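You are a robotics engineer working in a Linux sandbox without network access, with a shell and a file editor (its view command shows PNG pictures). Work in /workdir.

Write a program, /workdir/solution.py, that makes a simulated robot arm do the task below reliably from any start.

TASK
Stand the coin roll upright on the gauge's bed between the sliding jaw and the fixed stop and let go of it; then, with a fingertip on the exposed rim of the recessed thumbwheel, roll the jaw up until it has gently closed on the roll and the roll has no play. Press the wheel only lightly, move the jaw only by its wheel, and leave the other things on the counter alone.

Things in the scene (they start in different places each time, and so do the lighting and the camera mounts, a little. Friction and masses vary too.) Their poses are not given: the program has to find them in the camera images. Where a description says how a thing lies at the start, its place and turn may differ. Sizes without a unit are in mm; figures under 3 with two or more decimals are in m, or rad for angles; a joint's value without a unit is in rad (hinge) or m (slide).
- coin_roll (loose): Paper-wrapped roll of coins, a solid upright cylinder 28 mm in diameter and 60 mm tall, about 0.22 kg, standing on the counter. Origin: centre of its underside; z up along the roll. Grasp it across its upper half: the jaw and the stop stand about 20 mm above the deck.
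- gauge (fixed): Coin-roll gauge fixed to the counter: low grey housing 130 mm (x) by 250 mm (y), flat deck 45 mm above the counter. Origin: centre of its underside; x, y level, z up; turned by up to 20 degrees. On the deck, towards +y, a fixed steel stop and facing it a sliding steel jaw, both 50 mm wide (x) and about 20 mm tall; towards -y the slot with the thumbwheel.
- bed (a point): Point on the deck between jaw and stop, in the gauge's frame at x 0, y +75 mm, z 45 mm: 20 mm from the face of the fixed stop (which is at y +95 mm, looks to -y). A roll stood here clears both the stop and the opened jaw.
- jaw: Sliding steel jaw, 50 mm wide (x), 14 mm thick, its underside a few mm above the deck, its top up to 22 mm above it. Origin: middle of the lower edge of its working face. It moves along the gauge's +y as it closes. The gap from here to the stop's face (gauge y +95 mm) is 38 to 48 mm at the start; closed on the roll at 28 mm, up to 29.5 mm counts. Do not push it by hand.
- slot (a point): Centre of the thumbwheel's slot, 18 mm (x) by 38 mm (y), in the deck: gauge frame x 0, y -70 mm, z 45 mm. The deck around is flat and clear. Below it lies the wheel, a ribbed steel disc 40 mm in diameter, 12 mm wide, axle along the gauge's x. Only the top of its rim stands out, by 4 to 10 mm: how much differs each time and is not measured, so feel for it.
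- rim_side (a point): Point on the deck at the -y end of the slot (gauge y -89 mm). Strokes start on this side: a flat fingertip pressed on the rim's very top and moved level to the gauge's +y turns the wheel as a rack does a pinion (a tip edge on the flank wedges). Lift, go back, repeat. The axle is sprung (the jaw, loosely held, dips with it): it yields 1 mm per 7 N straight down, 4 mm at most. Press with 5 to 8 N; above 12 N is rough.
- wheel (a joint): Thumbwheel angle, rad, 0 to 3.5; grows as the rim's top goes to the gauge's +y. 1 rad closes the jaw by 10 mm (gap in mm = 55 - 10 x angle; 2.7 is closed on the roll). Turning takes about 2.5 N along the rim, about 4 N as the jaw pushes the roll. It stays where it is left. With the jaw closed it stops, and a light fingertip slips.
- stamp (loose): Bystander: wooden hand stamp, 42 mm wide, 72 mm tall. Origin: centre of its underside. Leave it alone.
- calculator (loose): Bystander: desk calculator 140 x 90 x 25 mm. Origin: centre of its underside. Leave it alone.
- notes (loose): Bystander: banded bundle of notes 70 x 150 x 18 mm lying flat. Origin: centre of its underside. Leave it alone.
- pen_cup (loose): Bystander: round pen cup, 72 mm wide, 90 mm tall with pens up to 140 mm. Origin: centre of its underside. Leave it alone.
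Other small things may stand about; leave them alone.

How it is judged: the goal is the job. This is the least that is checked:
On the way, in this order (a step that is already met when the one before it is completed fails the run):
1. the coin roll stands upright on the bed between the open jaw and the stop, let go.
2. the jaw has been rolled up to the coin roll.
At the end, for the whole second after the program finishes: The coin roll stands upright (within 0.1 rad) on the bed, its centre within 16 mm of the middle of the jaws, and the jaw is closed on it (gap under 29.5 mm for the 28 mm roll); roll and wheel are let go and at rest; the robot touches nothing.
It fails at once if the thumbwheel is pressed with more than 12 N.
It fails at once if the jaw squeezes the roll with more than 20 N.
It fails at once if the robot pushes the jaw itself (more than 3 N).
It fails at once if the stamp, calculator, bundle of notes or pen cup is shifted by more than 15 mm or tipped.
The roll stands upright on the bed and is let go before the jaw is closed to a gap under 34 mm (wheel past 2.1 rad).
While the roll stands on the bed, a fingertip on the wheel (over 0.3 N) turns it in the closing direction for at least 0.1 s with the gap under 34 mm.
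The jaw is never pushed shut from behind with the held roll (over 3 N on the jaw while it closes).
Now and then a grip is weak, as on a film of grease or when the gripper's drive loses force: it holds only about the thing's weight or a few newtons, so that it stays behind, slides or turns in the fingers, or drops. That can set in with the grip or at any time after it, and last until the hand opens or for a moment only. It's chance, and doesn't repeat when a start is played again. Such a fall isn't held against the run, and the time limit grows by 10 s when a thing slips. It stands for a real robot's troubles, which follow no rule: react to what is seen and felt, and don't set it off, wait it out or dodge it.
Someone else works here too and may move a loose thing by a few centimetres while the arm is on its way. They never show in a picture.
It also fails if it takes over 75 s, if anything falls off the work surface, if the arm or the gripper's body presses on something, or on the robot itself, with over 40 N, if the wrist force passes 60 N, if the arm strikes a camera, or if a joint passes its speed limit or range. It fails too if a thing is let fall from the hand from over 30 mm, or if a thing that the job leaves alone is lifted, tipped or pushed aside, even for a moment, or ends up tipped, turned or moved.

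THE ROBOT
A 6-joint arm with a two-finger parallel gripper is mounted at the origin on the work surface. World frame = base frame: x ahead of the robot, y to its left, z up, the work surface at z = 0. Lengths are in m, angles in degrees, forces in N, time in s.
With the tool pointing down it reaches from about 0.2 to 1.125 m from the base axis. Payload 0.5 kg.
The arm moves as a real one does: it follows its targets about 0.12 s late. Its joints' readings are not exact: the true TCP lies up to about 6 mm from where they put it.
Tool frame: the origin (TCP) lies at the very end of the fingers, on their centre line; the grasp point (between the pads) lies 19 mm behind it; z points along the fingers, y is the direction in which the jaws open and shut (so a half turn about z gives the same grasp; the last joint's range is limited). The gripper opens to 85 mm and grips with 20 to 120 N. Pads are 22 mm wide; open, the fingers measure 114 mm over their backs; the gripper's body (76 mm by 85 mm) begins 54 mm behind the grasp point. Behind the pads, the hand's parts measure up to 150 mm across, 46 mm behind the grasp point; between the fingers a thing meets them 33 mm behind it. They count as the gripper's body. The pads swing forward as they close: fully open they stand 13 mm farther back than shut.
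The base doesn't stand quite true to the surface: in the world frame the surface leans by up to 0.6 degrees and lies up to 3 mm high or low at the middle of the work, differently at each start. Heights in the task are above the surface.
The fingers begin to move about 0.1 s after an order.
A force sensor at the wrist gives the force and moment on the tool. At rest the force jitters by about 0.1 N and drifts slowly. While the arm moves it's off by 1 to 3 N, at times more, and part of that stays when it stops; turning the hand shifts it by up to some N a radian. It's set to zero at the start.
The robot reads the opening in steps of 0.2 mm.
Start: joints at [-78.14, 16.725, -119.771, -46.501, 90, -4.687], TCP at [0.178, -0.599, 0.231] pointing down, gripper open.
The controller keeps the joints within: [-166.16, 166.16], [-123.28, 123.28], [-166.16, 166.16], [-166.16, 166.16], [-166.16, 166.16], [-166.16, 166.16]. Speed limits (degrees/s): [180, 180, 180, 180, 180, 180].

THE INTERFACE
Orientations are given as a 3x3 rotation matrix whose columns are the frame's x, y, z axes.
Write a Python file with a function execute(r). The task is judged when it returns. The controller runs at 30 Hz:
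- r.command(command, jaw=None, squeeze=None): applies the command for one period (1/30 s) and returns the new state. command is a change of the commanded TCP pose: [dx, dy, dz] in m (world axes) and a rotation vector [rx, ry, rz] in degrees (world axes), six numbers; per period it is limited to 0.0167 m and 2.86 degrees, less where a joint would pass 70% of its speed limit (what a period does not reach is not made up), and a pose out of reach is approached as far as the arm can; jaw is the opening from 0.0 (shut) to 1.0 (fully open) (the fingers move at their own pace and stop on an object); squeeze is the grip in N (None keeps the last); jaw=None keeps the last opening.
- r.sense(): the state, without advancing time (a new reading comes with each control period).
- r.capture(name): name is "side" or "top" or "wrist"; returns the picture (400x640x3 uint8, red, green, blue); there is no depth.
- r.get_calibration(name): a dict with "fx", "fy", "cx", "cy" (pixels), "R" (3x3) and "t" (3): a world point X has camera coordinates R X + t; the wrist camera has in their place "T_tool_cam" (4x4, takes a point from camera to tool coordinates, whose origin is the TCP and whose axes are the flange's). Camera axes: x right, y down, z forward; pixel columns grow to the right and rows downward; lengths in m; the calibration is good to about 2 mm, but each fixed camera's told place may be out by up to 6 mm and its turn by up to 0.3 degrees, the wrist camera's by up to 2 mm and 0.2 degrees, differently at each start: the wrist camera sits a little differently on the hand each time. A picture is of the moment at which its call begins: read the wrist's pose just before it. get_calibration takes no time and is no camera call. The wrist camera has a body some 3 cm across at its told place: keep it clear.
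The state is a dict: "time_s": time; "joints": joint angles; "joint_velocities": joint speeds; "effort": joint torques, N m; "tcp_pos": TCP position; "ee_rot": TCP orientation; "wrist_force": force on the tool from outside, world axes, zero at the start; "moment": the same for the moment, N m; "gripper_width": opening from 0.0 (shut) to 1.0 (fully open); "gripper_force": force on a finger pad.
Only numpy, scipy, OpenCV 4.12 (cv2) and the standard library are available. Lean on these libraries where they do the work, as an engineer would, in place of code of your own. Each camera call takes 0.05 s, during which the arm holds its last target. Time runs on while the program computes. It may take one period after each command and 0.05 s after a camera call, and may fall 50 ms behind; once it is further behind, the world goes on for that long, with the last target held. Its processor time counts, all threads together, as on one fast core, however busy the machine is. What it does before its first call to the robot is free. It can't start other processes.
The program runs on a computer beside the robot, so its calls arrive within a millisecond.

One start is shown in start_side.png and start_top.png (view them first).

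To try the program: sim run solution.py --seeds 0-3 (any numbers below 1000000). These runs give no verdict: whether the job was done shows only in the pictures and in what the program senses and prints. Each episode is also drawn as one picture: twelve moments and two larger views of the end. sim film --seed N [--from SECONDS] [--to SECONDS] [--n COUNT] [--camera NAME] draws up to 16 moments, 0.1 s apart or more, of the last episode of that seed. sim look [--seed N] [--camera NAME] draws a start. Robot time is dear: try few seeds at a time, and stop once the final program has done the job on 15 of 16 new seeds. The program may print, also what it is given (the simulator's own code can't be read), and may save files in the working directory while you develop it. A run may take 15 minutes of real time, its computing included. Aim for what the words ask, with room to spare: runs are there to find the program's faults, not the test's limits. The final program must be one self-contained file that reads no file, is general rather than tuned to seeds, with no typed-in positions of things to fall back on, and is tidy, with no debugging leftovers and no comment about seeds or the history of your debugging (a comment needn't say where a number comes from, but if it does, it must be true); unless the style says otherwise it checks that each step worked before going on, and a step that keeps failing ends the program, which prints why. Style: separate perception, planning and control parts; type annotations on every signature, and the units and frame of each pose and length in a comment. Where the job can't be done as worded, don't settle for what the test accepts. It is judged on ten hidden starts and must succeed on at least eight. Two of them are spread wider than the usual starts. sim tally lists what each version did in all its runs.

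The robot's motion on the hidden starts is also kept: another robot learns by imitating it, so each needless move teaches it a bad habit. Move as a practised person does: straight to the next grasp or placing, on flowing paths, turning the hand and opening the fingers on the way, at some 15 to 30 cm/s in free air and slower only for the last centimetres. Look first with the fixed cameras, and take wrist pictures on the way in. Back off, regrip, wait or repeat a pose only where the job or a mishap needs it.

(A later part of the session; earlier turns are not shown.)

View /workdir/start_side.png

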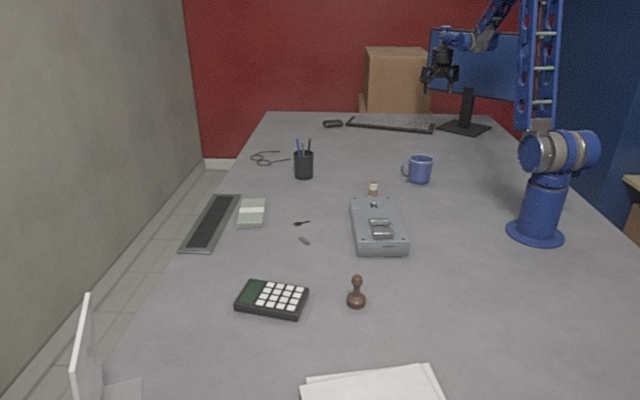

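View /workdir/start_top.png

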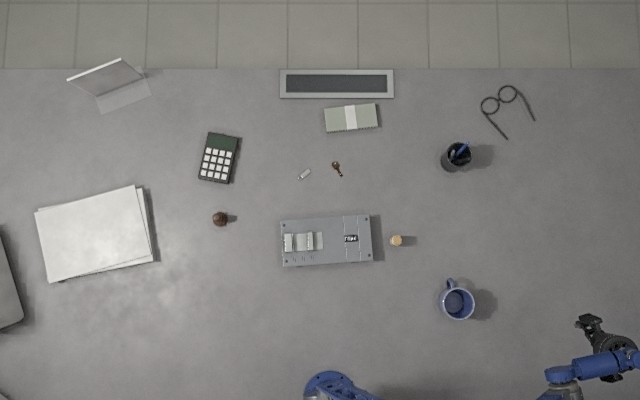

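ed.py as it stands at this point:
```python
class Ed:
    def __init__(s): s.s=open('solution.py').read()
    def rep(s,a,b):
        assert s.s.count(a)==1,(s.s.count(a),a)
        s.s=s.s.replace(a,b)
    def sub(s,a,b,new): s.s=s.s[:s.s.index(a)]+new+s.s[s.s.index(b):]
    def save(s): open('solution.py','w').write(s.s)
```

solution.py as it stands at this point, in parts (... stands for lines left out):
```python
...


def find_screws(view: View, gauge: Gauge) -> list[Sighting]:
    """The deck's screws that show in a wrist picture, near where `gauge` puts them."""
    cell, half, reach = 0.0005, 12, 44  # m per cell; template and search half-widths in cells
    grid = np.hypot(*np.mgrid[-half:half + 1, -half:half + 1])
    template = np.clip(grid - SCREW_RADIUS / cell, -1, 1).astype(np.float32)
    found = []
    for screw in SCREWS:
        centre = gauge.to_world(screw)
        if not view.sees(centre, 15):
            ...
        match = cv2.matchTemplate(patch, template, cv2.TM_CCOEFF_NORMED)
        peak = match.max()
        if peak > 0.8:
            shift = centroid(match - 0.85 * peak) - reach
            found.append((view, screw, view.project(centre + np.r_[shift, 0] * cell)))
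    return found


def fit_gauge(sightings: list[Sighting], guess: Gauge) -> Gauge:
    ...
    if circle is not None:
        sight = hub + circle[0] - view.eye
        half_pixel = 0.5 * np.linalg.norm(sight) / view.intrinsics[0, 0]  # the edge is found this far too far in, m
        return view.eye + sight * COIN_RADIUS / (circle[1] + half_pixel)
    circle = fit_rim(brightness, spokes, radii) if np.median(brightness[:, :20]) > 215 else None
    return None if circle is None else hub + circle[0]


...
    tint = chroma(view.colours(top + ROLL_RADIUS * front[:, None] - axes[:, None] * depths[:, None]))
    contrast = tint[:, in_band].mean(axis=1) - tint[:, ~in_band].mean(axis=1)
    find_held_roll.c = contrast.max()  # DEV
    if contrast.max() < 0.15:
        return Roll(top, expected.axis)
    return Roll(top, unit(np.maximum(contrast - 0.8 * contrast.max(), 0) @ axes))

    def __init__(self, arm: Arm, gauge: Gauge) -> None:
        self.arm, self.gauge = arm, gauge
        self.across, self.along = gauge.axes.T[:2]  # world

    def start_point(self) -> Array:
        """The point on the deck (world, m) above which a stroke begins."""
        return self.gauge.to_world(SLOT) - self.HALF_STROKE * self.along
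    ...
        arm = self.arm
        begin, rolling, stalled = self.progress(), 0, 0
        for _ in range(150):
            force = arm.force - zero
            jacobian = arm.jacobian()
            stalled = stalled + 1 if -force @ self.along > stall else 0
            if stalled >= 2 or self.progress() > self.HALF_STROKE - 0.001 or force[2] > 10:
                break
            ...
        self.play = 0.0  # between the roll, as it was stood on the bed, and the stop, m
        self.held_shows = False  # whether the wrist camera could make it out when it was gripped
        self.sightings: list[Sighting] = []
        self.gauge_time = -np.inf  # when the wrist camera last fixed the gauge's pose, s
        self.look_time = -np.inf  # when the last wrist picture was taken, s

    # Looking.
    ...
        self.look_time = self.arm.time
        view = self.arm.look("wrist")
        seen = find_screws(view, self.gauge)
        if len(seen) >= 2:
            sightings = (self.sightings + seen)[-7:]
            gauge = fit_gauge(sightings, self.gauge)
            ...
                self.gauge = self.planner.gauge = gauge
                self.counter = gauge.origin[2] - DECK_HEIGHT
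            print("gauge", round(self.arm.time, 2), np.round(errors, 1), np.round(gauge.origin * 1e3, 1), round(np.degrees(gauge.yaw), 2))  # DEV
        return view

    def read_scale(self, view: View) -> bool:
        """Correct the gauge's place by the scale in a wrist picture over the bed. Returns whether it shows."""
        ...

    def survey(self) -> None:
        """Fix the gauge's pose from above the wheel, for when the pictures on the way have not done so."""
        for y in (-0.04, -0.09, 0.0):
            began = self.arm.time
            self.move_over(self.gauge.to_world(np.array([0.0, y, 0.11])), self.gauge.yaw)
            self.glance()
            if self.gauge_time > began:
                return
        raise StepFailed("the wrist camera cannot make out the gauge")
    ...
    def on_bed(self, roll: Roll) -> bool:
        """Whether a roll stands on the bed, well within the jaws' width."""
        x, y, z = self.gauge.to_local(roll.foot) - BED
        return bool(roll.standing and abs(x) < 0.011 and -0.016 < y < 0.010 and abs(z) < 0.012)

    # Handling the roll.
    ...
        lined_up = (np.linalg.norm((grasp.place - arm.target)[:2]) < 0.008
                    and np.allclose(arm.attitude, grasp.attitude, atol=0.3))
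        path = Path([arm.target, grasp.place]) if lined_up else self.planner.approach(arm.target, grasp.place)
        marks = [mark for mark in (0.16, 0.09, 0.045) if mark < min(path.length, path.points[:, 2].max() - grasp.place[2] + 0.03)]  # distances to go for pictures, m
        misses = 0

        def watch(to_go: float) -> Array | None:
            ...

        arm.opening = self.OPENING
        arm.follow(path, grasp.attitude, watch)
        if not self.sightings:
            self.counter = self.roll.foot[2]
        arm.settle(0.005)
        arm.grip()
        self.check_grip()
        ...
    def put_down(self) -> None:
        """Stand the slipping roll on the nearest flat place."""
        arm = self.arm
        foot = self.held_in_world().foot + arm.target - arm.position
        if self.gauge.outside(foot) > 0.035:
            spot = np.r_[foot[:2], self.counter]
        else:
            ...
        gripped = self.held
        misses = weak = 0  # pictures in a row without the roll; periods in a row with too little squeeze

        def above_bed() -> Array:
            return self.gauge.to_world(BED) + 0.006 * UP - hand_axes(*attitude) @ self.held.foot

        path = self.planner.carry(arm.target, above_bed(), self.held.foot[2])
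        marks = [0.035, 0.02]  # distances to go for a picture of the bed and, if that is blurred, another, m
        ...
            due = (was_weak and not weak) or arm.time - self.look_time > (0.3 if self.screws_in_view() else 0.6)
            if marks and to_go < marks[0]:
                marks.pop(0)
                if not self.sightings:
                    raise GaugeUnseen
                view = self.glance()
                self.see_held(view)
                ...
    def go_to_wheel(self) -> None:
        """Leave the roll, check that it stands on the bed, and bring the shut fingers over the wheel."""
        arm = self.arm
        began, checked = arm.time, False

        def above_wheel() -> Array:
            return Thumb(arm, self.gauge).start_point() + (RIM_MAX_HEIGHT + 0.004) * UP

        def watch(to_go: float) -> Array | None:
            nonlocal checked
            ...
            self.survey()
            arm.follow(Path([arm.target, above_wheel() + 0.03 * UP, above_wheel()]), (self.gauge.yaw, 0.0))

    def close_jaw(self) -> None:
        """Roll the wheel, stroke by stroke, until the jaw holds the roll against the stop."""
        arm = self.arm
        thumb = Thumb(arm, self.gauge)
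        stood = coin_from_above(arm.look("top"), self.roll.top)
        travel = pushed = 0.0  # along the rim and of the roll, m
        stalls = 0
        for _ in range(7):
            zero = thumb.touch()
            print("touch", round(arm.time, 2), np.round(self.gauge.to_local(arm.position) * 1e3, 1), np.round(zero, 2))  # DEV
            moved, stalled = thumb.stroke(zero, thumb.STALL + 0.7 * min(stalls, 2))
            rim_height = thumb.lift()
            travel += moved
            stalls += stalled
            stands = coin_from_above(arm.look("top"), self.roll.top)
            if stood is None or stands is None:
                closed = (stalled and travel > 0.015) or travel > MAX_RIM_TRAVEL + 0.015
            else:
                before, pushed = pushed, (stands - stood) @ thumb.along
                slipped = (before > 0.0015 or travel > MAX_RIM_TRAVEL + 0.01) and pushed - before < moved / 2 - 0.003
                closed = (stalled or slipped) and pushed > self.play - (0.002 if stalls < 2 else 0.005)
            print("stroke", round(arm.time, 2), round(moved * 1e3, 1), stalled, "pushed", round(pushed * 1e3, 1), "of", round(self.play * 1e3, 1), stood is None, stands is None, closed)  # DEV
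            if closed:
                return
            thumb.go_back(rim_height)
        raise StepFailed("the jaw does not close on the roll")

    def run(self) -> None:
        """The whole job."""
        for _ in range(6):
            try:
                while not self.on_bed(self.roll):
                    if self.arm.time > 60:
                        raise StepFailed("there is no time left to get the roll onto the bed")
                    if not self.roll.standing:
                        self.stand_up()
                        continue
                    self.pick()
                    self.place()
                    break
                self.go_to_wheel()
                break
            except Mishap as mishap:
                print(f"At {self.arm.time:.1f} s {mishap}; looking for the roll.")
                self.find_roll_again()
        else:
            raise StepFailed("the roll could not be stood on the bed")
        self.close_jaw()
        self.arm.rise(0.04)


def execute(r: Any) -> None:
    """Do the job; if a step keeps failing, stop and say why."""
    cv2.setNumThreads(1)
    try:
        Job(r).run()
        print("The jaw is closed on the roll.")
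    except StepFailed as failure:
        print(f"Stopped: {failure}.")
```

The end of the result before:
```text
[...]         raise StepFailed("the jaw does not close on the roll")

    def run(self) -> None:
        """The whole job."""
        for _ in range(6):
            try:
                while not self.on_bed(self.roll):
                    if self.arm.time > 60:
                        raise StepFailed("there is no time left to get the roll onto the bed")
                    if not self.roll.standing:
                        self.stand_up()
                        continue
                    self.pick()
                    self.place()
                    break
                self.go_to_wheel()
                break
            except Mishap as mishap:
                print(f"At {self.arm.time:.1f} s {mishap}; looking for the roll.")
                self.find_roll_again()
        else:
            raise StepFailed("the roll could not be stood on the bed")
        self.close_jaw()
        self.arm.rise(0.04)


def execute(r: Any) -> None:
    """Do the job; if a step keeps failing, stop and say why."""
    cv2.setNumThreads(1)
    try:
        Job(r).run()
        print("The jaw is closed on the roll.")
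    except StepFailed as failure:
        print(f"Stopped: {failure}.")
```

```bash
cd /workdir; python3 - <<'E'
from ed import Ed
e=Ed()
e.rep("contrast.max() < 0.15","contrast.max() < 0.08")
e.rep("abs(z) < 0.012)","abs(z) < 0.014)")
e.sub("        if len(seen) >= 2:","        return view\n\n    def read_scale",'''        if seen:
            self.sightings = (self.sightings + seen)[-7:]
            self.gauge = self.planner.gauge = fit_gauge(self.sightings, self.gauge)
            self.counter = self.gauge.origin[2] - DECK_HEIGHT
''')
e.rep('''near where `gauge` puts them."""''','''near where `gauge` puts them. A screw counts only if it
    is the right distance from another."""''')
e.rep('''            shift = centroid(match - 0.85 * peak) - reach
            found.append((view, screw, view.project(centre + np.r_[shift, 0] * cell)))
    return found
''','''            found.append((screw, centre + np.r_[centroid(match - 0.85 * peak) - reach, 0] * cell))
    return [(view, screw, view.project(place)) for screw, place in found
            if any(abs(np.linalg.norm(place - other_place) - np.linalg.norm(screw - other))
                   < 0.07 * np.linalg.norm(screw - other) for other, other_place in found)]
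''')
e.rep("    found = []\n","    found = []  # a screw in the gauge frame and where it shows on the deck in the world, m\n")
e.rep("        self.gauge_time = -np.inf  # when the wrist camera last fixed the gauge's pose, s\n","")
e.rep("            began = self.arm.time\n","")
e.rep("if self.gauge_time > began:","if self.sightings:")
e.rep("for y in (-0.04, -0.09, 0.0):","for y in (-0.04, -0.09, 0.0):  # gauge frame, m")
e.rep("began, checked = arm.time, False","checked = False")
e.rep('''        marks = [mark for mark in (0.16, 0.09, 0.045) if mark < min(path.length, path.points[:, 2].max() - grasp.place[2] + 0.03)]  # distances to go for pictures, m
''','''        descent = min(path.length, path.points[:, 2].max() - grasp.place[2] + 0.03)  # m
        marks = [mark for mark in (0.16, 0.09, 0.045) if mark < descent]  # distances to go for pictures, m
''')
e.rep('''        def above_bed() -> Array:
''','''        def above_bed() -> Array:
            """The TCP's place (world, m) with the roll's foot just above the bed."""
''')
e.rep('''        def above_wheel() -> Array:
''','''        def above_wheel() -> Array:
            """The TCP's place (world, m) just above the highest rim there can be."""
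''')
e.rep("        foot = self.held_in_world().foot + arm.target - arm.position\n","        foot = self.held_in_world().foot + arm.target - arm.position  # where the foot is heading, world, m\n")
e.rep('''        if not self.sightings:
            self.survey()
            arm.follow''','''        if not self.sightings:
            self.survey()
            arm.follow''')
e.sub("    def close_jaw(","def execute(",'''    def close_jaw(self) -> None:
        """Roll the wheel, stroke by stroke, until the jaw holds the roll against the stop: the wheel stalls
        (or the fingertip slips) and the top camera has seen the roll pushed through its play."""
        arm = self.arm
        thumb = Thumb(arm, self.gauge)
        stood = coin_from_above(arm.look("top"), self.roll.top)  # world, m
        travel = pushed = 0.0  # of the fingertip along the rim and of the roll towards the stop, m
        stalls = 0
        for _ in range(7):
            moved, stalled = thumb.stroke(thumb.touch(), thumb.STALL + 0.7 * min(stalls, 2))
            rim_height = thumb.lift()
            travel += moved
            stalls += stalled
            stands = coin_from_above(arm.look("top"), self.roll.top)
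            if stood is None or stands is None:
                closed = (stalled and travel > 0.015) or travel > MAX_RIM_TRAVEL + 0.015
                evidence = "the top camera could not see the roll"
            else:
                before, pushed = pushed, (stands - stood) @ thumb.along
                jaw_on_roll = before > 0.0015 or travel > MAX_RIM_TRAVEL + 0.01
                slipped = jaw_on_roll and pushed - before < moved / 2 - 0.003  # the jaw goes half the rim's way
                closed = (stalled or slipped) and pushed > self.play - (0.002 if stalls < 2 else 0.005)
                evidence = f"the roll moved {pushed * 1000:.1f} mm of its {self.play * 1000:.1f} mm of play"
            if closed:
                print(f"The jaw is closed: the wheel {'stalled' if stalled else 'slipped'} and {evidence}. "
                      f"The hardest press was {thumb.hardest:.1f} N.")
                return
            thumb.go_back(rim_height)
        raise StepFailed("the jaw does not close on the roll")

    def bring_to_bed(self) -> None:
        """Get the roll from where it was last seen onto the bed."""
        while not self.roll.standing:
            if self.arm.time > 60:
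                raise StepFailed("there is no time left to stand the roll up")
            self.stand_up()
        if not self.on_bed(self.roll):
            self.pick()
            self.place()

    def run(self) -> None:
        """The whole job."""
        for _ in range(6):
            try:
                self.bring_to_bed()
                self.go_to_wheel()
                break
            except Mishap as mishap:
                print(f"At {self.arm.time:.1f} s {mishap}; looking for the roll.")
                self.find_roll_again()
        else:
            raise StepFailed("the roll could not be stood on the bed")
        self.close_jaw()
        self.arm.rise(0.04)


''')
e.rep('''        print("The jaw is closed on the roll.")
''','')
e.rep("gauge.axes.T[:2]  # world\n","gauge.axes.T[:2]  # world\n        self.hardest = 0.0  # the highest press so far, N\n")
e.rep("            force = arm.force - zero\n","            force = arm.force - zero\n            self.hardest = max(self.hardest, force[2])\n")
e.s="".join(l for l in e.s.splitlines(True) if "# DEV" not in l)
e.save()
E
awk 'length>120{print FILENAME": "FNR": "length}' solution.py; sed -n '1,/^class Job/p' solution.py
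```

```text
solution.py: 491: 123
solution.py: 751: 122
solution.py: 867: 122
"""Stand a coin roll in the gauge and close the jaw on it with the thumbwheel.

Lengths are in m, angles in rad, forces in N and times in s unless a comment says otherwise.
Frames: "world" is the robot's base frame, "tool" has its origin at the fingertips (z along the
fingers, y across the pads), "gauge" has its origin at the middle of the deck's surface.
"""
from __future__ import annotations

from dataclasses import dataclass
from itertools import product
from typing import Any, Callable

import cv2
import numpy as np
from scipy.interpolate import BSpline
from scipy.ndimage import gaussian_filter1d
from scipy.optimize import least_squares
from scipy.spatial.transform import Rotation

Array = np.ndarray
Attitude = tuple[float, float]  # the hand's yaw and lean, rad; see hand_axes

PERIOD = 1 / 30  # s
LAG = 0.12  # of the arm behind its order, s
UP = np.array([0.0, 0.0, 1.0])  # world

# The roll (m).
ROLL_RADIUS = 0.014
ROLL_LENGTH = 0.060
COIN_RADIUS = 0.0125  # the brass disc that shows at the roll's top; the underside is plain
BAND_HALF = 0.010  # half the width of the brown band round the roll's middle

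# The gauge (m; points in the gauge frame).
DECK_HEIGHT = 0.045  # above the counter
DECK_HALF = np.array([0.065, 0.125])
STOP_FACE = 0.095  # y
JAW_HEIGHT = 0.022
BED = np.array([0.0, 0.075, 0.0])
SLOT = np.array([0.0, -0.070, 0.0])
SCREWS = np.array([[x, y, 0.0] for y in (-0.115, 0.115) for x in (-0.050, 0.050)])
SCREW_RADIUS = 0.0037
SCALE = np.array([-0.0445, 0.040, 0.0])  # middle of the scale's first tick; the ticks run on beside the bed
PLAIN_DECK = np.array([[x, y, 0.0] for x, y in ((0, -0.03), (-0.04, -0.02), (0.04, -0.02), (0.045, 0.05),
                                                (-0.04, -0.07), (0.04, -0.07), (0, -0.108))])
RIM_MAX_HEIGHT = 0.010
MAX_RIM_TRAVEL = 0.040  # closes the widest starting gap

# The hand.
FULL_OPENING = 0.085  # m
PAD_HALF_WIDTH = 0.011  # m
SQUEEZE = 35.0  # N
GRASP_DEPTH = 0.025  # how far the fingertips reach down past the roll's top, m

# The arm's links (m), fitted to its joint and TCP readings.
SHOULDER_HEIGHT, SIDE_OFFSET, UPPER_ARM, FOREARM, WRIST_LINK, HAND_LINK = 0.2419, 0.0511, 0.5574, 0.4589, 0.1466, 0.2115
JOINT_RANGE = np.radians([160, 115, 162, 145, 150, 160])  # the part of each joint's range that is used
JOINT_SPEED = np.radians(115)  # rad/s; below the speed at which the controller cuts an order short


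class StepFailed(Exception):
    """A step of the job did not work; the message says why."""


class Mishap(Exception):
    """The roll is not where or as it should be, and has to be looked for again."""


class Bump(Mishap):
    """The hand or its load has run into something on the way down."""


class GaugeUnseen(Exception):
    """The wrist camera has not made out the gauge in time for the placing."""


def unit(v: Array) -> Array:
    """The direction of a vector."""
    return v / np.linalg.norm(v)


def ramp(x: float) -> float:
    """x limited to 0..1."""
    return min(1.0, max(0.0, x))


def ease(x: float) -> float:
    """A smooth step from 0 to 1 over x = 0..1."""
    x = ramp(x)
    return x * x * (3 - 2 * x)


# --------------------------------------------------------------------------------------------------
# Perception
# --------------------------------------------------------------------------------------------------

@dataclass
class Gauge:
    """The gauge's pose."""
    origin: Array  # middle of the deck's surface, world, m
    yaw: float  # about world z, rad

    @property
    def axes(self) -> Array:
        """Columns: the gauge's x, y, z in the world."""
        c, s = np.cos(self.yaw), np.sin(self.yaw)
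        return np.array([[c, -s, 0.0], [s, c, 0.0], [0.0, 0.0, 1.0]])

    def to_world(self, points: Array) -> Array:
        """Gauge frame to world, m."""
        return points @ self.axes.T + self.origin

    def to_local(self, points: Array) -> Array:
        """World to gauge frame, m."""
        return (points - self.origin) @ self.axes

    def outside(self, points: Array) -> Array:
        """Level distance (m) of world points from the housing; 0 over the deck."""
        return np.linalg.norm(np.maximum(np.abs(self.to_local(points)[..., :2]) - DECK_HALF, 0), axis=-1)


@dataclass
class Roll:
    """The roll's pose, in the world unless said otherwise."""
    top: Array  # centre of the coin end, m
    axis: Array  # unit vector from the underside to the top

    @property
    def middle(self) -> Array:
        """Its centre, m."""
        return self.top - self.axis * ROLL_LENGTH / 2

    @property
    def foot(self) -> Array:
        """The centre of its underside, m."""
        return self.top - self.axis * ROLL_LENGTH

    @property
    def standing(self) -> bool:
        """Whether it is upright."""
        return bool(self.axis[2] > 0.9)


@dataclass
class View:
    """A picture together with the camera that took it."""
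    image: Array  # RGB
    intrinsics: Array  # 3x3, px
    axes: Array  # columns: the camera's x, y, z in the world
    eye: Array  # the camera's place, world, m
    velocity: Array  # the camera's, world, m/s

    def project(self, points: Array) -> Array:
        """World points (m) to pixels."""
        h = (points - self.eye) @ (self.axes @ self.intrinsics.T)
        return h[..., :2] / h[..., 2:]

    def rays(self, pixels: Array) -> Array:
        """Unit directions (world) through pixels."""
        h = np.concatenate([pixels, np.ones_like(pixels[..., :1])], axis=-1)
        d = h @ (self.axes @ np.linalg.inv(self.intrinsics)).T
        return d / np.linalg.norm(d, axis=-1, keepdims=True)

    def on_level(self, pixels: Array, z: float) -> Array:
        """Where the pixels' rays meet the level plane at height z (world, m)."""
        d = self.rays(pixels)
        return self.eye + d * (z - self.eye[2]) / d[..., 2:]

    def rectify(self, corner: Array, col_step: Array, row_step: Array, size: tuple[int, int]) -> Array:
        """Float RGB picture (size: columns, rows) whose pixel (c, r) shows the point
        corner + c * col_step + r * row_step (world, m)."""
        warp = self.intrinsics @ self.axes.T @ np.column_stack([col_step, row_step, corner - self.eye])
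        return cv2.warpPerspective(self.image, warp, size,
                                   flags=cv2.INTER_LINEAR | cv2.WARP_INVERSE_MAP).astype(np.float32)

    def level_patch(self, centre: Array, cell: float, half: int) -> Array:
        """The level square round `centre` (world, m) in cells of `cell` m; columns along x, rows along y."""
        steps = np.eye(3)[:2] * cell
        return self.rectify(centre - half * steps.sum(0), *steps, (2 * half + 1, 2 * half + 1))

    def colours(self, points: Array) -> Array:
        """Float RGB values at a 2-D array of world points (m)."""
        pixels = self.project(points).astype(np.float32)
        return cv2.remap(self.image, pixels, None, cv2.INTER_LINEAR).astype(np.float32)

    def sees(self, point: Array, margin: float) -> bool:
        """Whether a world point (m) lies at least `margin` px inside the picture."""
        u, v = self.project(point)
        rows, cols = self.image.shape[:2]
        return bool((point - self.eye) @ self.axes[:, 2] > 0
                    and margin < u < cols - margin and margin < v < rows - margin)


Sighting = tuple[View, Array, Array]  # a picture, a point in the gauge frame (m) and its pixel

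MAP_CORNER = np.array([0.15, -0.65])  # the part of the counter that is searched: world x, y, m
MAP_CELL = 0.0025  # m
MAP_SIZE = (500, 310)  # columns (along y), rows (along x)


def counter_map(top: View, z: float) -> Array:
    """The work area as seen on the level plane at height z (world, m)."""
    return top.rectify(np.r_[MAP_CORNER, z], np.array([0, MAP_CELL, 0]), np.array([MAP_CELL, 0, 0]), MAP_SIZE)


def grey(image: Array) -> Array:
    """Brightness of an RGB picture."""
    return cv2.cvtColor(image, cv2.COLOR_RGB2GRAY)


def brassiness(image: Array) -> Array:
    """How yellow-brown each pixel of a float RGB picture is; about 0 on anything grey."""
    red, green, blue = cv2.split(image)
    return np.minimum(red - blue, 2 * (green - blue))


def chroma(image: Array) -> Array:
    """Brassiness relative to brightness, which shadows hardly change."""
    return brassiness(image) / (grey(image) + 15)


def centroid(weights: Array) -> Array:
    """Column and row of the centre of mass of the positive part of a picture."""
    moments = cv2.moments(np.maximum(weights, 0).astype(np.float32))
    return np.array([moments["m10"], moments["m01"]]) / moments["m00"]


def level_spokes(count: int) -> Array:
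    """Evenly spread level unit vectors (world), the first along x."""
    angles = np.linspace(0, 2 * np.pi, count, endpoint=False)
    return np.column_stack([np.cos(angles), np.sin(angles), np.zeros(count)])


def find_gauge(top: View) -> Gauge:
    """Search the top picture for four dark screws and a slot on an otherwise plain deck."""
    level = np.log(grey(counter_map(top, DECK_HEIGHT)) + 10)
    smooth = cv2.GaussianBlur(level, (0, 0), 0.6)
    ring = (np.abs(np.hypot(*np.mgrid[-3:4, -3:4]) - 2.7) < 0.5).astype(np.uint8)
    spots = np.clip(cv2.erode(smooth, ring) - smooth, 0, 0.08)  # darker than everything round them
    spots = cv2.GaussianBlur(cv2.dilate(spots, np.ones((2, 2), np.uint8)), (0, 0), 0.7)
    dark = cv2.morphologyEx(level, cv2.MORPH_BLACKHAT, np.ones((11, 11), np.uint8))
    slots = np.minimum(cv2.blur(dark, (13, 7)), 0.4) * 0.1
    busy = cv2.blur(np.abs(level - cv2.blur(level, (7, 7))), (5, 5))
    cues = [(spots / 4, SCREWS), (slots, SLOT[None]), (-busy / len(PLAIN_DECK), PLAIN_DECK)]
    edge = 52  # cells; half the deck's diagonal
    rows, cols = level.shape[0] - 2 * edge, level.shape[1] - 2 * edge
    best_score, best = 0.0, None
    for yaw in np.radians(np.arange(-40, 40.1, 1.25)):
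        turned = Gauge(np.zeros(3), yaw)
        score = np.zeros((rows, cols), np.float32)
        for cue, points in cues:
            for i, j in np.round(turned.to_world(points)[:, :2] / MAP_CELL).astype(int) + edge:
                score += cue[i:i + rows, j:j + cols]
        _, peak, _, (col, row) = cv2.minMaxLoc(score)
        if peak > best_score:
            xy = MAP_CORNER + (np.array([row, col]) + edge) * MAP_CELL
            best_score, best = peak, Gauge(np.r_[xy, DECK_HEIGHT], yaw)
    if best is None:
        raise StepFailed("the gauge is not in the top picture")
    return best


def find_screws(view: View, gauge: Gauge) -> list[Sighting]:
    """The deck's screws that show in a wrist picture, near where `gauge` puts them. A screw counts only if it
    is the right distance from another."""
    cell, half, reach = 0.0005, 12, 44  # m per cell; template and search half-widths in cells
    grid = np.hypot(*np.mgrid[-half:half + 1, -half:half + 1])
    template = np.clip(grid - SCREW_RADIUS / cell, -1, 1).astype(np.float32)
    found = []  # a screw in the gauge frame and where it shows on the deck in the world, m
    for screw in SCREWS:
        centre = gauge.to_world(screw)
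        if not view.sees(centre, 15):
            continue
        patch = grey(view.level_patch(centre, cell, half + reach))
        match = cv2.matchTemplate(patch, template, cv2.TM_CCOEFF_NORMED)
        peak = match.max()
        if peak > 0.8:
            found.append((screw, centre + np.r_[centroid(match - 0.85 * peak) - reach, 0] * cell))
    return [(view, screw, view.project(place)) for screw, place in found
            if any(abs(np.linalg.norm(place - other_place) - np.linalg.norm(screw - other))
                   < 0.07 * np.linalg.norm(screw - other) for other, other_place in found)]


def fit_gauge(sightings: list[Sighting], guess: Gauge) -> Gauge:
    """The pose that best explains the screw sightings, held weakly to `guess`. Motion blur makes a picture
    trail the camera by some ms, which is fitted too."""
    start = np.r_[guess.origin, guess.yaw, 0.003]
    spread = np.array([0.01, 0.01, 0.006, 0.03, 0.005])  # m, m, m, rad, s

    def residuals(unknowns: Array) -> Array:
        gauge, trail = Gauge(unknowns[:3], unknowns[3]), unknowns[4]
        errors = [(view.project(gauge.to_world(screw) + trail * view.velocity) - pixel) / 0.5
                  for view, screw, pixel in sightings]
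        return np.concatenate(errors + [(unknowns - start) / spread])

    best = least_squares(residuals, start, loss="soft_l1", x_scale=spread, max_nfev=15, ftol=1e-4).x
    return Gauge(best[:3], best[3])


def scale_offset(view: View, gauge: Gauge) -> Array | None:
    """How far (world, m) the scale beside the bed lies, in a wrist picture, from where `gauge` puts it."""
    cell, reach = 0.0004, 15  # m; search half-width in cells
    y, x = np.mgrid[-20:58, -27:28] * cell  # from the first tick, m
    tick = np.round(y / 0.005)
    length = np.where(tick % 5 == 0, 0.015, 0.010) * (tick >= 0)
    template = -(np.exp(-((y - tick * 0.005) / 0.0007) ** 2) * (np.abs(x) < length / 2)).astype(np.float32)
    steps = gauge.axes.T[:2] * cell
    corner = gauge.to_world(SCALE + [x[0, 0], y[0, 0], 0]) - reach * steps.sum(0)
    level = np.log(grey(view.rectify(corner, *steps, (x.shape[1] + 2 * reach, x.shape[0] + 2 * reach))) + 10)
    lines = np.clip(level - cv2.blur(level, (1, 13)), -0.15, 0.15)
    match = cv2.matchTemplate(lines, template - cv2.blur(template, (1, 13)), cv2.TM_CCOEFF_NORMED)
    _, peak, _, (col, row) = cv2.minMaxLoc(match)
    return (np.array([col, row]) - reach) @ steps if peak > 0.8 else None


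def spot_roll(top: View) -> Array | None:
    """Roughly where the roll is (world, m, at the height of a standing roll's top), from the top picture."""
    brass = brassiness(counter_map(top, ROLL_LENGTH))
    blobs = cv2.GaussianBlur(brass, (0, 0), 2) - cv2.GaussianBlur(brass, (0, 0), 8)
    _, peak, _, (col, row) = cv2.minMaxLoc(blobs)
    return np.r_[MAP_CORNER + np.array([row, col]) * MAP_CELL, ROLL_LENGTH] if peak > 19 else None


def coin_from_above(top: View, near: Array) -> Array | None:
    """Centre (world, m) of the brass spot close to `near` (world, m) in the top picture. It shares the
    camera's error of some mm, so it serves to measure how far the roll moves."""
    cell, half = 0.001, 35  # m, cells
    brass = cv2.GaussianBlur(brassiness(top.level_patch(near, cell, half)), (0, 0), 1.5)
    brass -= np.median(brass)
    excess = brass - 0.45 * brass.max()
    if brass.max() < 25 or not 0.7 < np.sum(excess > 0) * cell ** 2 / (np.pi * COIN_RADIUS ** 2) < 1.8:
        return None
    return near + np.r_[centroid(excess) - half, 0] * cell


def fit_rim(profiles: Array, spokes: Array, radii: Array) -> tuple[Array, float] | None:
    """The circle through the steepest drop of each profile, sampled along unit `spokes` (world) at `radii` (m):
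    its centre's offset from the hub (world, m) and its radius (m). None unless it is round and about coin size."""
< truncated lines 341-625 >
...m
        steps = np.diff(self.points, axis=0)
        lengths = np.linalg.norm(steps, axis=1) + 1e-9
        self.distances = np.r_[0, np.cumsum(lengths)]  # m
        self.length = float(self.distances[-1])  # m
        bends = np.linalg.norm(np.diff(steps / lengths[:, None], axis=0), axis=1) / lengths[1:] + 1e-9  # 1/m
        limits = np.r_[0.02 ** 2, np.minimum(speed ** 2, 1.3 * self.ACCELERATION / bends), end_speed ** 2]
        apart = np.abs(self.distances[:, None] - self.distances)
        speeds = np.sqrt((limits + 2 * self.ACCELERATION * apart).min(axis=1))  # m/s
        self.times = np.r_[0, np.cumsum(2 * lengths / (speeds[1:] + speeds[:-1]))]  # s

    def at(self, time: float) -> tuple[Array, float]:
        """The place (world, m) and the distance still to go (m) at a time after the start."""
        place = np.array([np.interp(time, self.times, column) for column in self.points.T])
        return place, self.length - float(np.interp(time, self.times, self.distances))


# --------------------------------------------------------------------------------------------------
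# Control
# --------------------------------------------------------------------------------------------------

class Arm:
    """The robot, with a record of the pose it has been ordered to take."""

    def __init__(self, robot: Any) -> None:
        self.robot = robot
        self.state = robot.sense()
        self.target = self.position.copy()  # ordered TCP place, world, m
        self.target_axes = self.axes.copy()  # ordered tool axes, world
        self.target_joints = solve_arm(self.target, self.target_axes)[0]  # rad
        self.opening = FULL_OPENING  # ordered, m
        self.calibrations = {name: robot.get_calibration(name) for name in ("top", "wrist")}

    @property
    def time(self) -> float:
        """Time of the last reading, s."""
        return self.state["time_s"]

    @property
    def position(self) -> Array:
        """Measured TCP place, world, m."""
        return np.asarray(self.state["tcp_pos"])

    @property
    def axes(self) -> Array:
        """Measured tool axes, world."""
        return np.asarray(self.state["ee_rot"])

    @property
    def force(self) -> Array:
        """Force on the tool, world, N."""
        return np.asarray(self.state["wrist_force"])

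    @property
    def joint_rates(self) -> Array:
        """Measured speeds of the first four joints, rad/s."""
        return np.radians(self.state["joint_velocities"][:4])

    @property
    def width(self) -> float:
        """Measured opening, m."""
        return self.state["gripper_width"] * FULL_OPENING

    @property
    def attitude(self) -> Attitude:
        """The ordered attitude."""
        return attitude_of(self.target_axes, self.target)

    def look(self, name: str) -> View:
        """Take a picture."""
        cal = self.calibrations[name]
        if name == "wrist":
            self.state = self.robot.sense()
            mount = np.asarray(cal["T_tool_cam"])
            axes, eye = self.axes @ mount[:3, :3], self.position + self.axes @ mount[:3, 3]
            velocity = self.jacobian()[:3] @ self.joint_rates
        else:
            axes = np.asarray(cal["R"]).T
            eye, velocity = -axes @ np.asarray(cal["t"]), np.zeros(3)
        intrinsics = np.array([[cal["fx"], 0, cal["cx"]], [0, cal["fy"], cal["cy"]], [0, 0, 1]])
        return View(self.robot.capture(name), intrinsics, axes, eye, velocity)

    def shift(self, move: Array, turn: Array) -> None:
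        """For one period, change the order by a move (world, m) and a rotation vector (world, rad). Both are
        kept within what the controller carries out in full, so that the record of the order stays true."""
        move = move * min(1.0, 0.0160 / max(np.linalg.norm(move), 1e-9))
        turn = turn * min(1.0, 0.045 / max(np.linalg.norm(turn), 1e-9))
        for _ in range(3):
            joints = solve_arm(self.target + move, Rotation.from_rotvec(turn).as_matrix() @ self.target_axes)[0]
            excess = np.abs(joints - self.target_joints).max() / (JOINT_SPEED * PERIOD)
            if excess <= 1:
                break
            move, turn = 0.95 * move / excess, 0.95 * turn / excess
        self.target_joints = joints
        self.target = self.target + move
        self.target_axes = Rotation.from_rotvec(turn).as_matrix() @ self.target_axes
        self.state = self.robot.command(np.r_[move, np.degrees(turn)], jaw=self.opening / FULL_OPENING, squeeze=SQUEEZE)

    def order(self, place: Array, axes: Array) -> None:
        """For one period, order the TCP to a place (world, m) with the given tool axes (world)."""
        self.shift(place - self.target, Rotation.from_matrix(axes @ self.target_axes.T).as_rotvec())

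    def hold(self) -> None:
        """Keep the order for one period."""
        self.shift(np.zeros(3), np.zeros(3))

    def jacobian(self) -> Array:
        """6x4: the TCP's move (world, m) and turn (world, rad) per rad of base, shoulder, elbow and wrist
        pitch. The base's turn is left out, as the last joint takes it back."""
        base, shoulder, elbow = np.radians(self.state["joints"][:3])
        out = np.array([np.cos(base), np.sin(base), 0.0])
        side = np.cross(UP, out)
        at_shoulder = SHOULDER_HEIGHT * UP
        at_elbow = at_shoulder + UPPER_ARM * (np.sin(shoulder) * out + np.cos(shoulder) * UP)
        at_wrist = at_elbow + FOREARM * (np.sin(shoulder - elbow) * out + np.cos(shoulder - elbow) * UP)
        spins = np.array([UP, side, -side, side])
        moves = np.cross(spins, self.position - np.array([at_shoulder, at_shoulder, at_elbow, at_wrist]))
        spins[0] = 0
        return np.hstack([moves, spins]).T

    def follow(self, path: Path, attitude: Attitude, watch: Callable[[float], Array | None] | None = None) -> None:
        """Run along a path while turning to `attitude`. `watch` is called each period with the distance to go (m)
        and may return a corrected end point (world, m), which the rest of the path is bent to."""
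        first, final = np.array(self.attitude), np.array(attitude)
        askew = Rotation.from_matrix(self.target_axes @ hand_axes(*first).T).as_rotvec()
        duration = path.times[-1]

        def axes_at(time: float) -> Array:
            turned = ease(time / (0.7 * duration))
            return Rotation.from_rotvec(askew * (1 - turned)).as_matrix() @ hand_axes(*(first + (final - first) * turned))

        times = np.linspace(0, duration, 16)
        joints = np.array([solve_arm(path.at(time)[0], axes_at(time))[0] for time in times])
        pace = min(1.0, 0.7 * JOINT_SPEED * times[1] / (np.abs(np.diff(joints, axis=0)).max() + 1e-9))
        wanted, eased, bend = np.zeros((3, 3))  # the correction and two stages of its smoothing, world, m
        clock, to_go = 0.0, path.length
        while clock < duration or np.linalg.norm(wanted - bend) > 0.0005:
            eased = eased + 0.4 * (wanted - eased)
            bend = bend + 0.4 * (eased - bend)
            astray = np.linalg.norm((wanted - bend)[:2])
            clock += pace * PERIOD * (1.0 if to_go > 0.07 else ramp(1.7 - astray / 0.005))
            place, to_go = path.at(clock)
            self.order(place + bend, axes_at(clock))
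            end = watch(to_go) if watch else None
            if end is not None:
                wanted = end - path.points[-1]

    def rise(self, height: float) -> None:
        """Go straight up by `height` (m)."""
        self.follow(Path([self.target, self.target + height * UP]), self.attitude)

    def grip(self) -> None:
        """Close the fingers until they squeeze or meet."""
        self.opening = 0.0
        for _ in range(24):
            self.hold()
            if self.state["gripper_force"] > 0.7 * SQUEEZE or self.width < ROLL_RADIUS:
                return

    def release(self, opening: float) -> None:
        """Open the fingers to `opening` (m); returns once they are well off what they held."""
        clear = min(self.width + 0.012, opening - 0.002)
        self.opening = opening
        for _ in range(24):
            if self.width > clear:
                return
            self.hold()

    def settle(self, tolerance: float) -> None:
        """Let the arm catch up with its order to within `tolerance` (m)."""
        for _ in range(12):
            if np.linalg.norm(self.position - self.target) < tolerance:
                return
            self.hold()

    def set_down(self, depth: float) -> bool:
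        """Lower the held thing by `depth` (m) at most until it rests. Returns whether it does."""
        speed = 0.015  # m/s
        rests = self.feel_down(speed, depth, 2.0) is not None
        self.shift(UP * speed * LAG, np.zeros(3))  # takes back the part of the order not yet carried out
        return rests

    def feel_down(self, speed: float, depth: float, threshold: float) -> Array | None:
        """Go straight down at `speed` (m/s), by `depth` (m) at most, until the upward force has risen by
        `threshold` (N). Returns the force reading (world, N) from before the touch, or None if there was none."""
        readings = [self.force]
        for _ in range(int(depth / speed / PERIOD)):
            self.shift(-UP * speed * PERIOD, np.zeros(3))
            free = np.median(readings[-12:], axis=0)
            doubt = 2.0 * ramp(1 - len(readings) / 6)  # N; the reading is unsteady just after a fast move
            if self.force[2] - free[2] > threshold + doubt:
                return free
            readings.append(self.force)
        return None


class Thumb:
    """Works the wheel with the shut fingertips.

    Every joint sticks for some tenths of a degree when it reverses, which is several mm at the fingertip and
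    far more than the wheel's spring allows. So on the wheel the fingertip is only pressed harder by the shoulder
    and only eased by the wrist, each turning on the way it turned in the descent, and it leaves the wheel by a
    brisk turn of the shoulder alone.
    """
    PRESS = 6.5  # N
    HALF_STROKE = 0.0075  # m; the fingertip is flat for 11 mm either side of the TCP
    SPEED = 0.015  # m/s
    STALL = 4.9  # N along the rim; pushing the roll takes about 4

    def __init__(self, arm: Arm, gauge: Gauge) -> None:
        self.arm, self.gauge = arm, gauge
        self.across, self.along = gauge.axes.T[:2]  # world
        self.hardest = 0.0  # the highest press so far, N

    def start_point(self) -> Array:
        """The point on the deck (world, m) above which a stroke begins."""
        return self.gauge.to_world(SLOT) - self.HALF_STROKE * self.along

    def progress(self) -> float:
        """How far (m) the fingertip is past the wheel's axle."""
        return float((self.arm.position - self.gauge.to_world(SLOT)) @ self.along)

    def stroke(self, zero: Array, stall: float) -> tuple[float, bool]:
        """From a first touch, press and roll the rim along. `zero` is the force reading without contact
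        (world, N). Returns the travel (m) and whether the wheel stalled, resisting with over `stall` (N)."""
        arm = self.arm
        begin, rolling, stalled = self.progress(), 0, 0
        for _ in range(150):
            force = arm.force - zero
            self.hardest = max(self.hardest, force[2])
            jacobian = arm.jacobian()
            stalled = stalled + 1 if -force @ self.along > stall else 0
            if stalled >= 2 or self.progress() > self.HALF_STROKE - 0.001 or force[2] > 10:
                break
            rolling += rolling > 0 or force[2] > 5
            speed = self.SPEED * ramp(rolling / 3) * ramp((force[2] - 3) / 2) * ramp((9.5 - force[2]) / 1.5)
            excess = force[2] - 200 * jacobian[2] @ arm.joint_rates - self.PRESS
            rise = np.clip(0.0025 * excess, -0.006, 0.012)
            turns = self.rates_for(jacobian, speed, rise, force) * PERIOD
            if 1 <= rolling <= 3:
                turns += self.slack(jacobian) / 3
            arm.shift(*np.split(jacobian @ turns, 2))
        return self.progress() - begin, stalled >= 2

    def slack(self, jacobian: Array) -> Array:
        """The turns (rad) that bring the base and the elbow, which reverse as a stroke begins, to the point of moving."""
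        outward = unit(jacobian[:2, 2]) @ self.along[:2]
        return np.radians(0.33) * np.array([1.0, 0.0, np.clip(outward / 0.15, -1, 1), 0.0])

    def rates_for(self, jacobian: Array, speed: float, rise: float, force: Array) -> Array:
        """Rates (rad/s) of the first four joints that move the fingertip along the rim at `speed` and up at
        `rise` (m/s) and yield to a side force (world, N), reversing neither the shoulder nor the wrist."""
        base, shoulder, elbow, wrist = range(4)
        velocity = self.along * speed + UP * rise
        plan = np.linalg.solve(jacobian[:3, [base, elbow, shoulder]], velocity)
        if plan[2] < 0:
            plan = np.linalg.solve(jacobian[:3, [base, elbow, wrist]], velocity)
        rates = np.zeros(4)
        rates[base] = plan[0]
        rates[elbow] = plan[1] + 0.0015 * (force @ self.across) / (jacobian[:3, elbow] @ self.across)
        missing = rise - jacobian[2, elbow] * (0.4 * self.arm.joint_rates[elbow] + 0.6 * rates[elbow])
        joint = shoulder if missing < 0 else wrist
        rates[joint] = missing / jacobian[2, joint]
        return rates

    def lift(self) -> float:
        """Stop pushing and take the fingertip off the rim. Returns the height of the rim's top (world z, m)."""
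        rim_height = self.arm.position[2] + 0.001
        for i in range(15):
            jacobian = self.arm.jacobian()
            turns = np.radians([0.0, -0.4 if i < 3 else -0.1, 0.0, 0.0])
            if i == 0:
                turns -= self.slack(jacobian)
            self.arm.shift(*np.split(jacobian @ turns, 2))
            if self.arm.position[2] > rim_height + 0.001:
                return rim_height
        raise StepFailed("the fingertip did not come off the wheel")

    def touch(self) -> Array:
        """Lower the fingertip onto the rim. Returns the force reading without contact (world, N)."""
        zero = self.arm.feel_down(0.008, self.arm.target[2] - self.gauge.origin[2] + 0.005, 1.2)
        if zero is None:
            raise StepFailed("the fingertip did not meet the wheel")
        return zero

    def go_back(self, rim_height: float) -> None:
        """Hop back to just above the start of a stroke; the rim's top is at `rim_height` (world z, m)."""
        here, there = self.arm.target, np.r_[self.start_point()[:2], rim_height]
        self.arm.follow(Path([here, (here + there) / 2 + 0.004 * UP, there + 0.007 * UP, there + 0.003 * UP], 0.06),
                        (self.gauge.yaw, 0.0))


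# --------------------------------------------------------------------------------------------------
# The job
# --------------------------------------------------------------------------------------------------

class Job:
```

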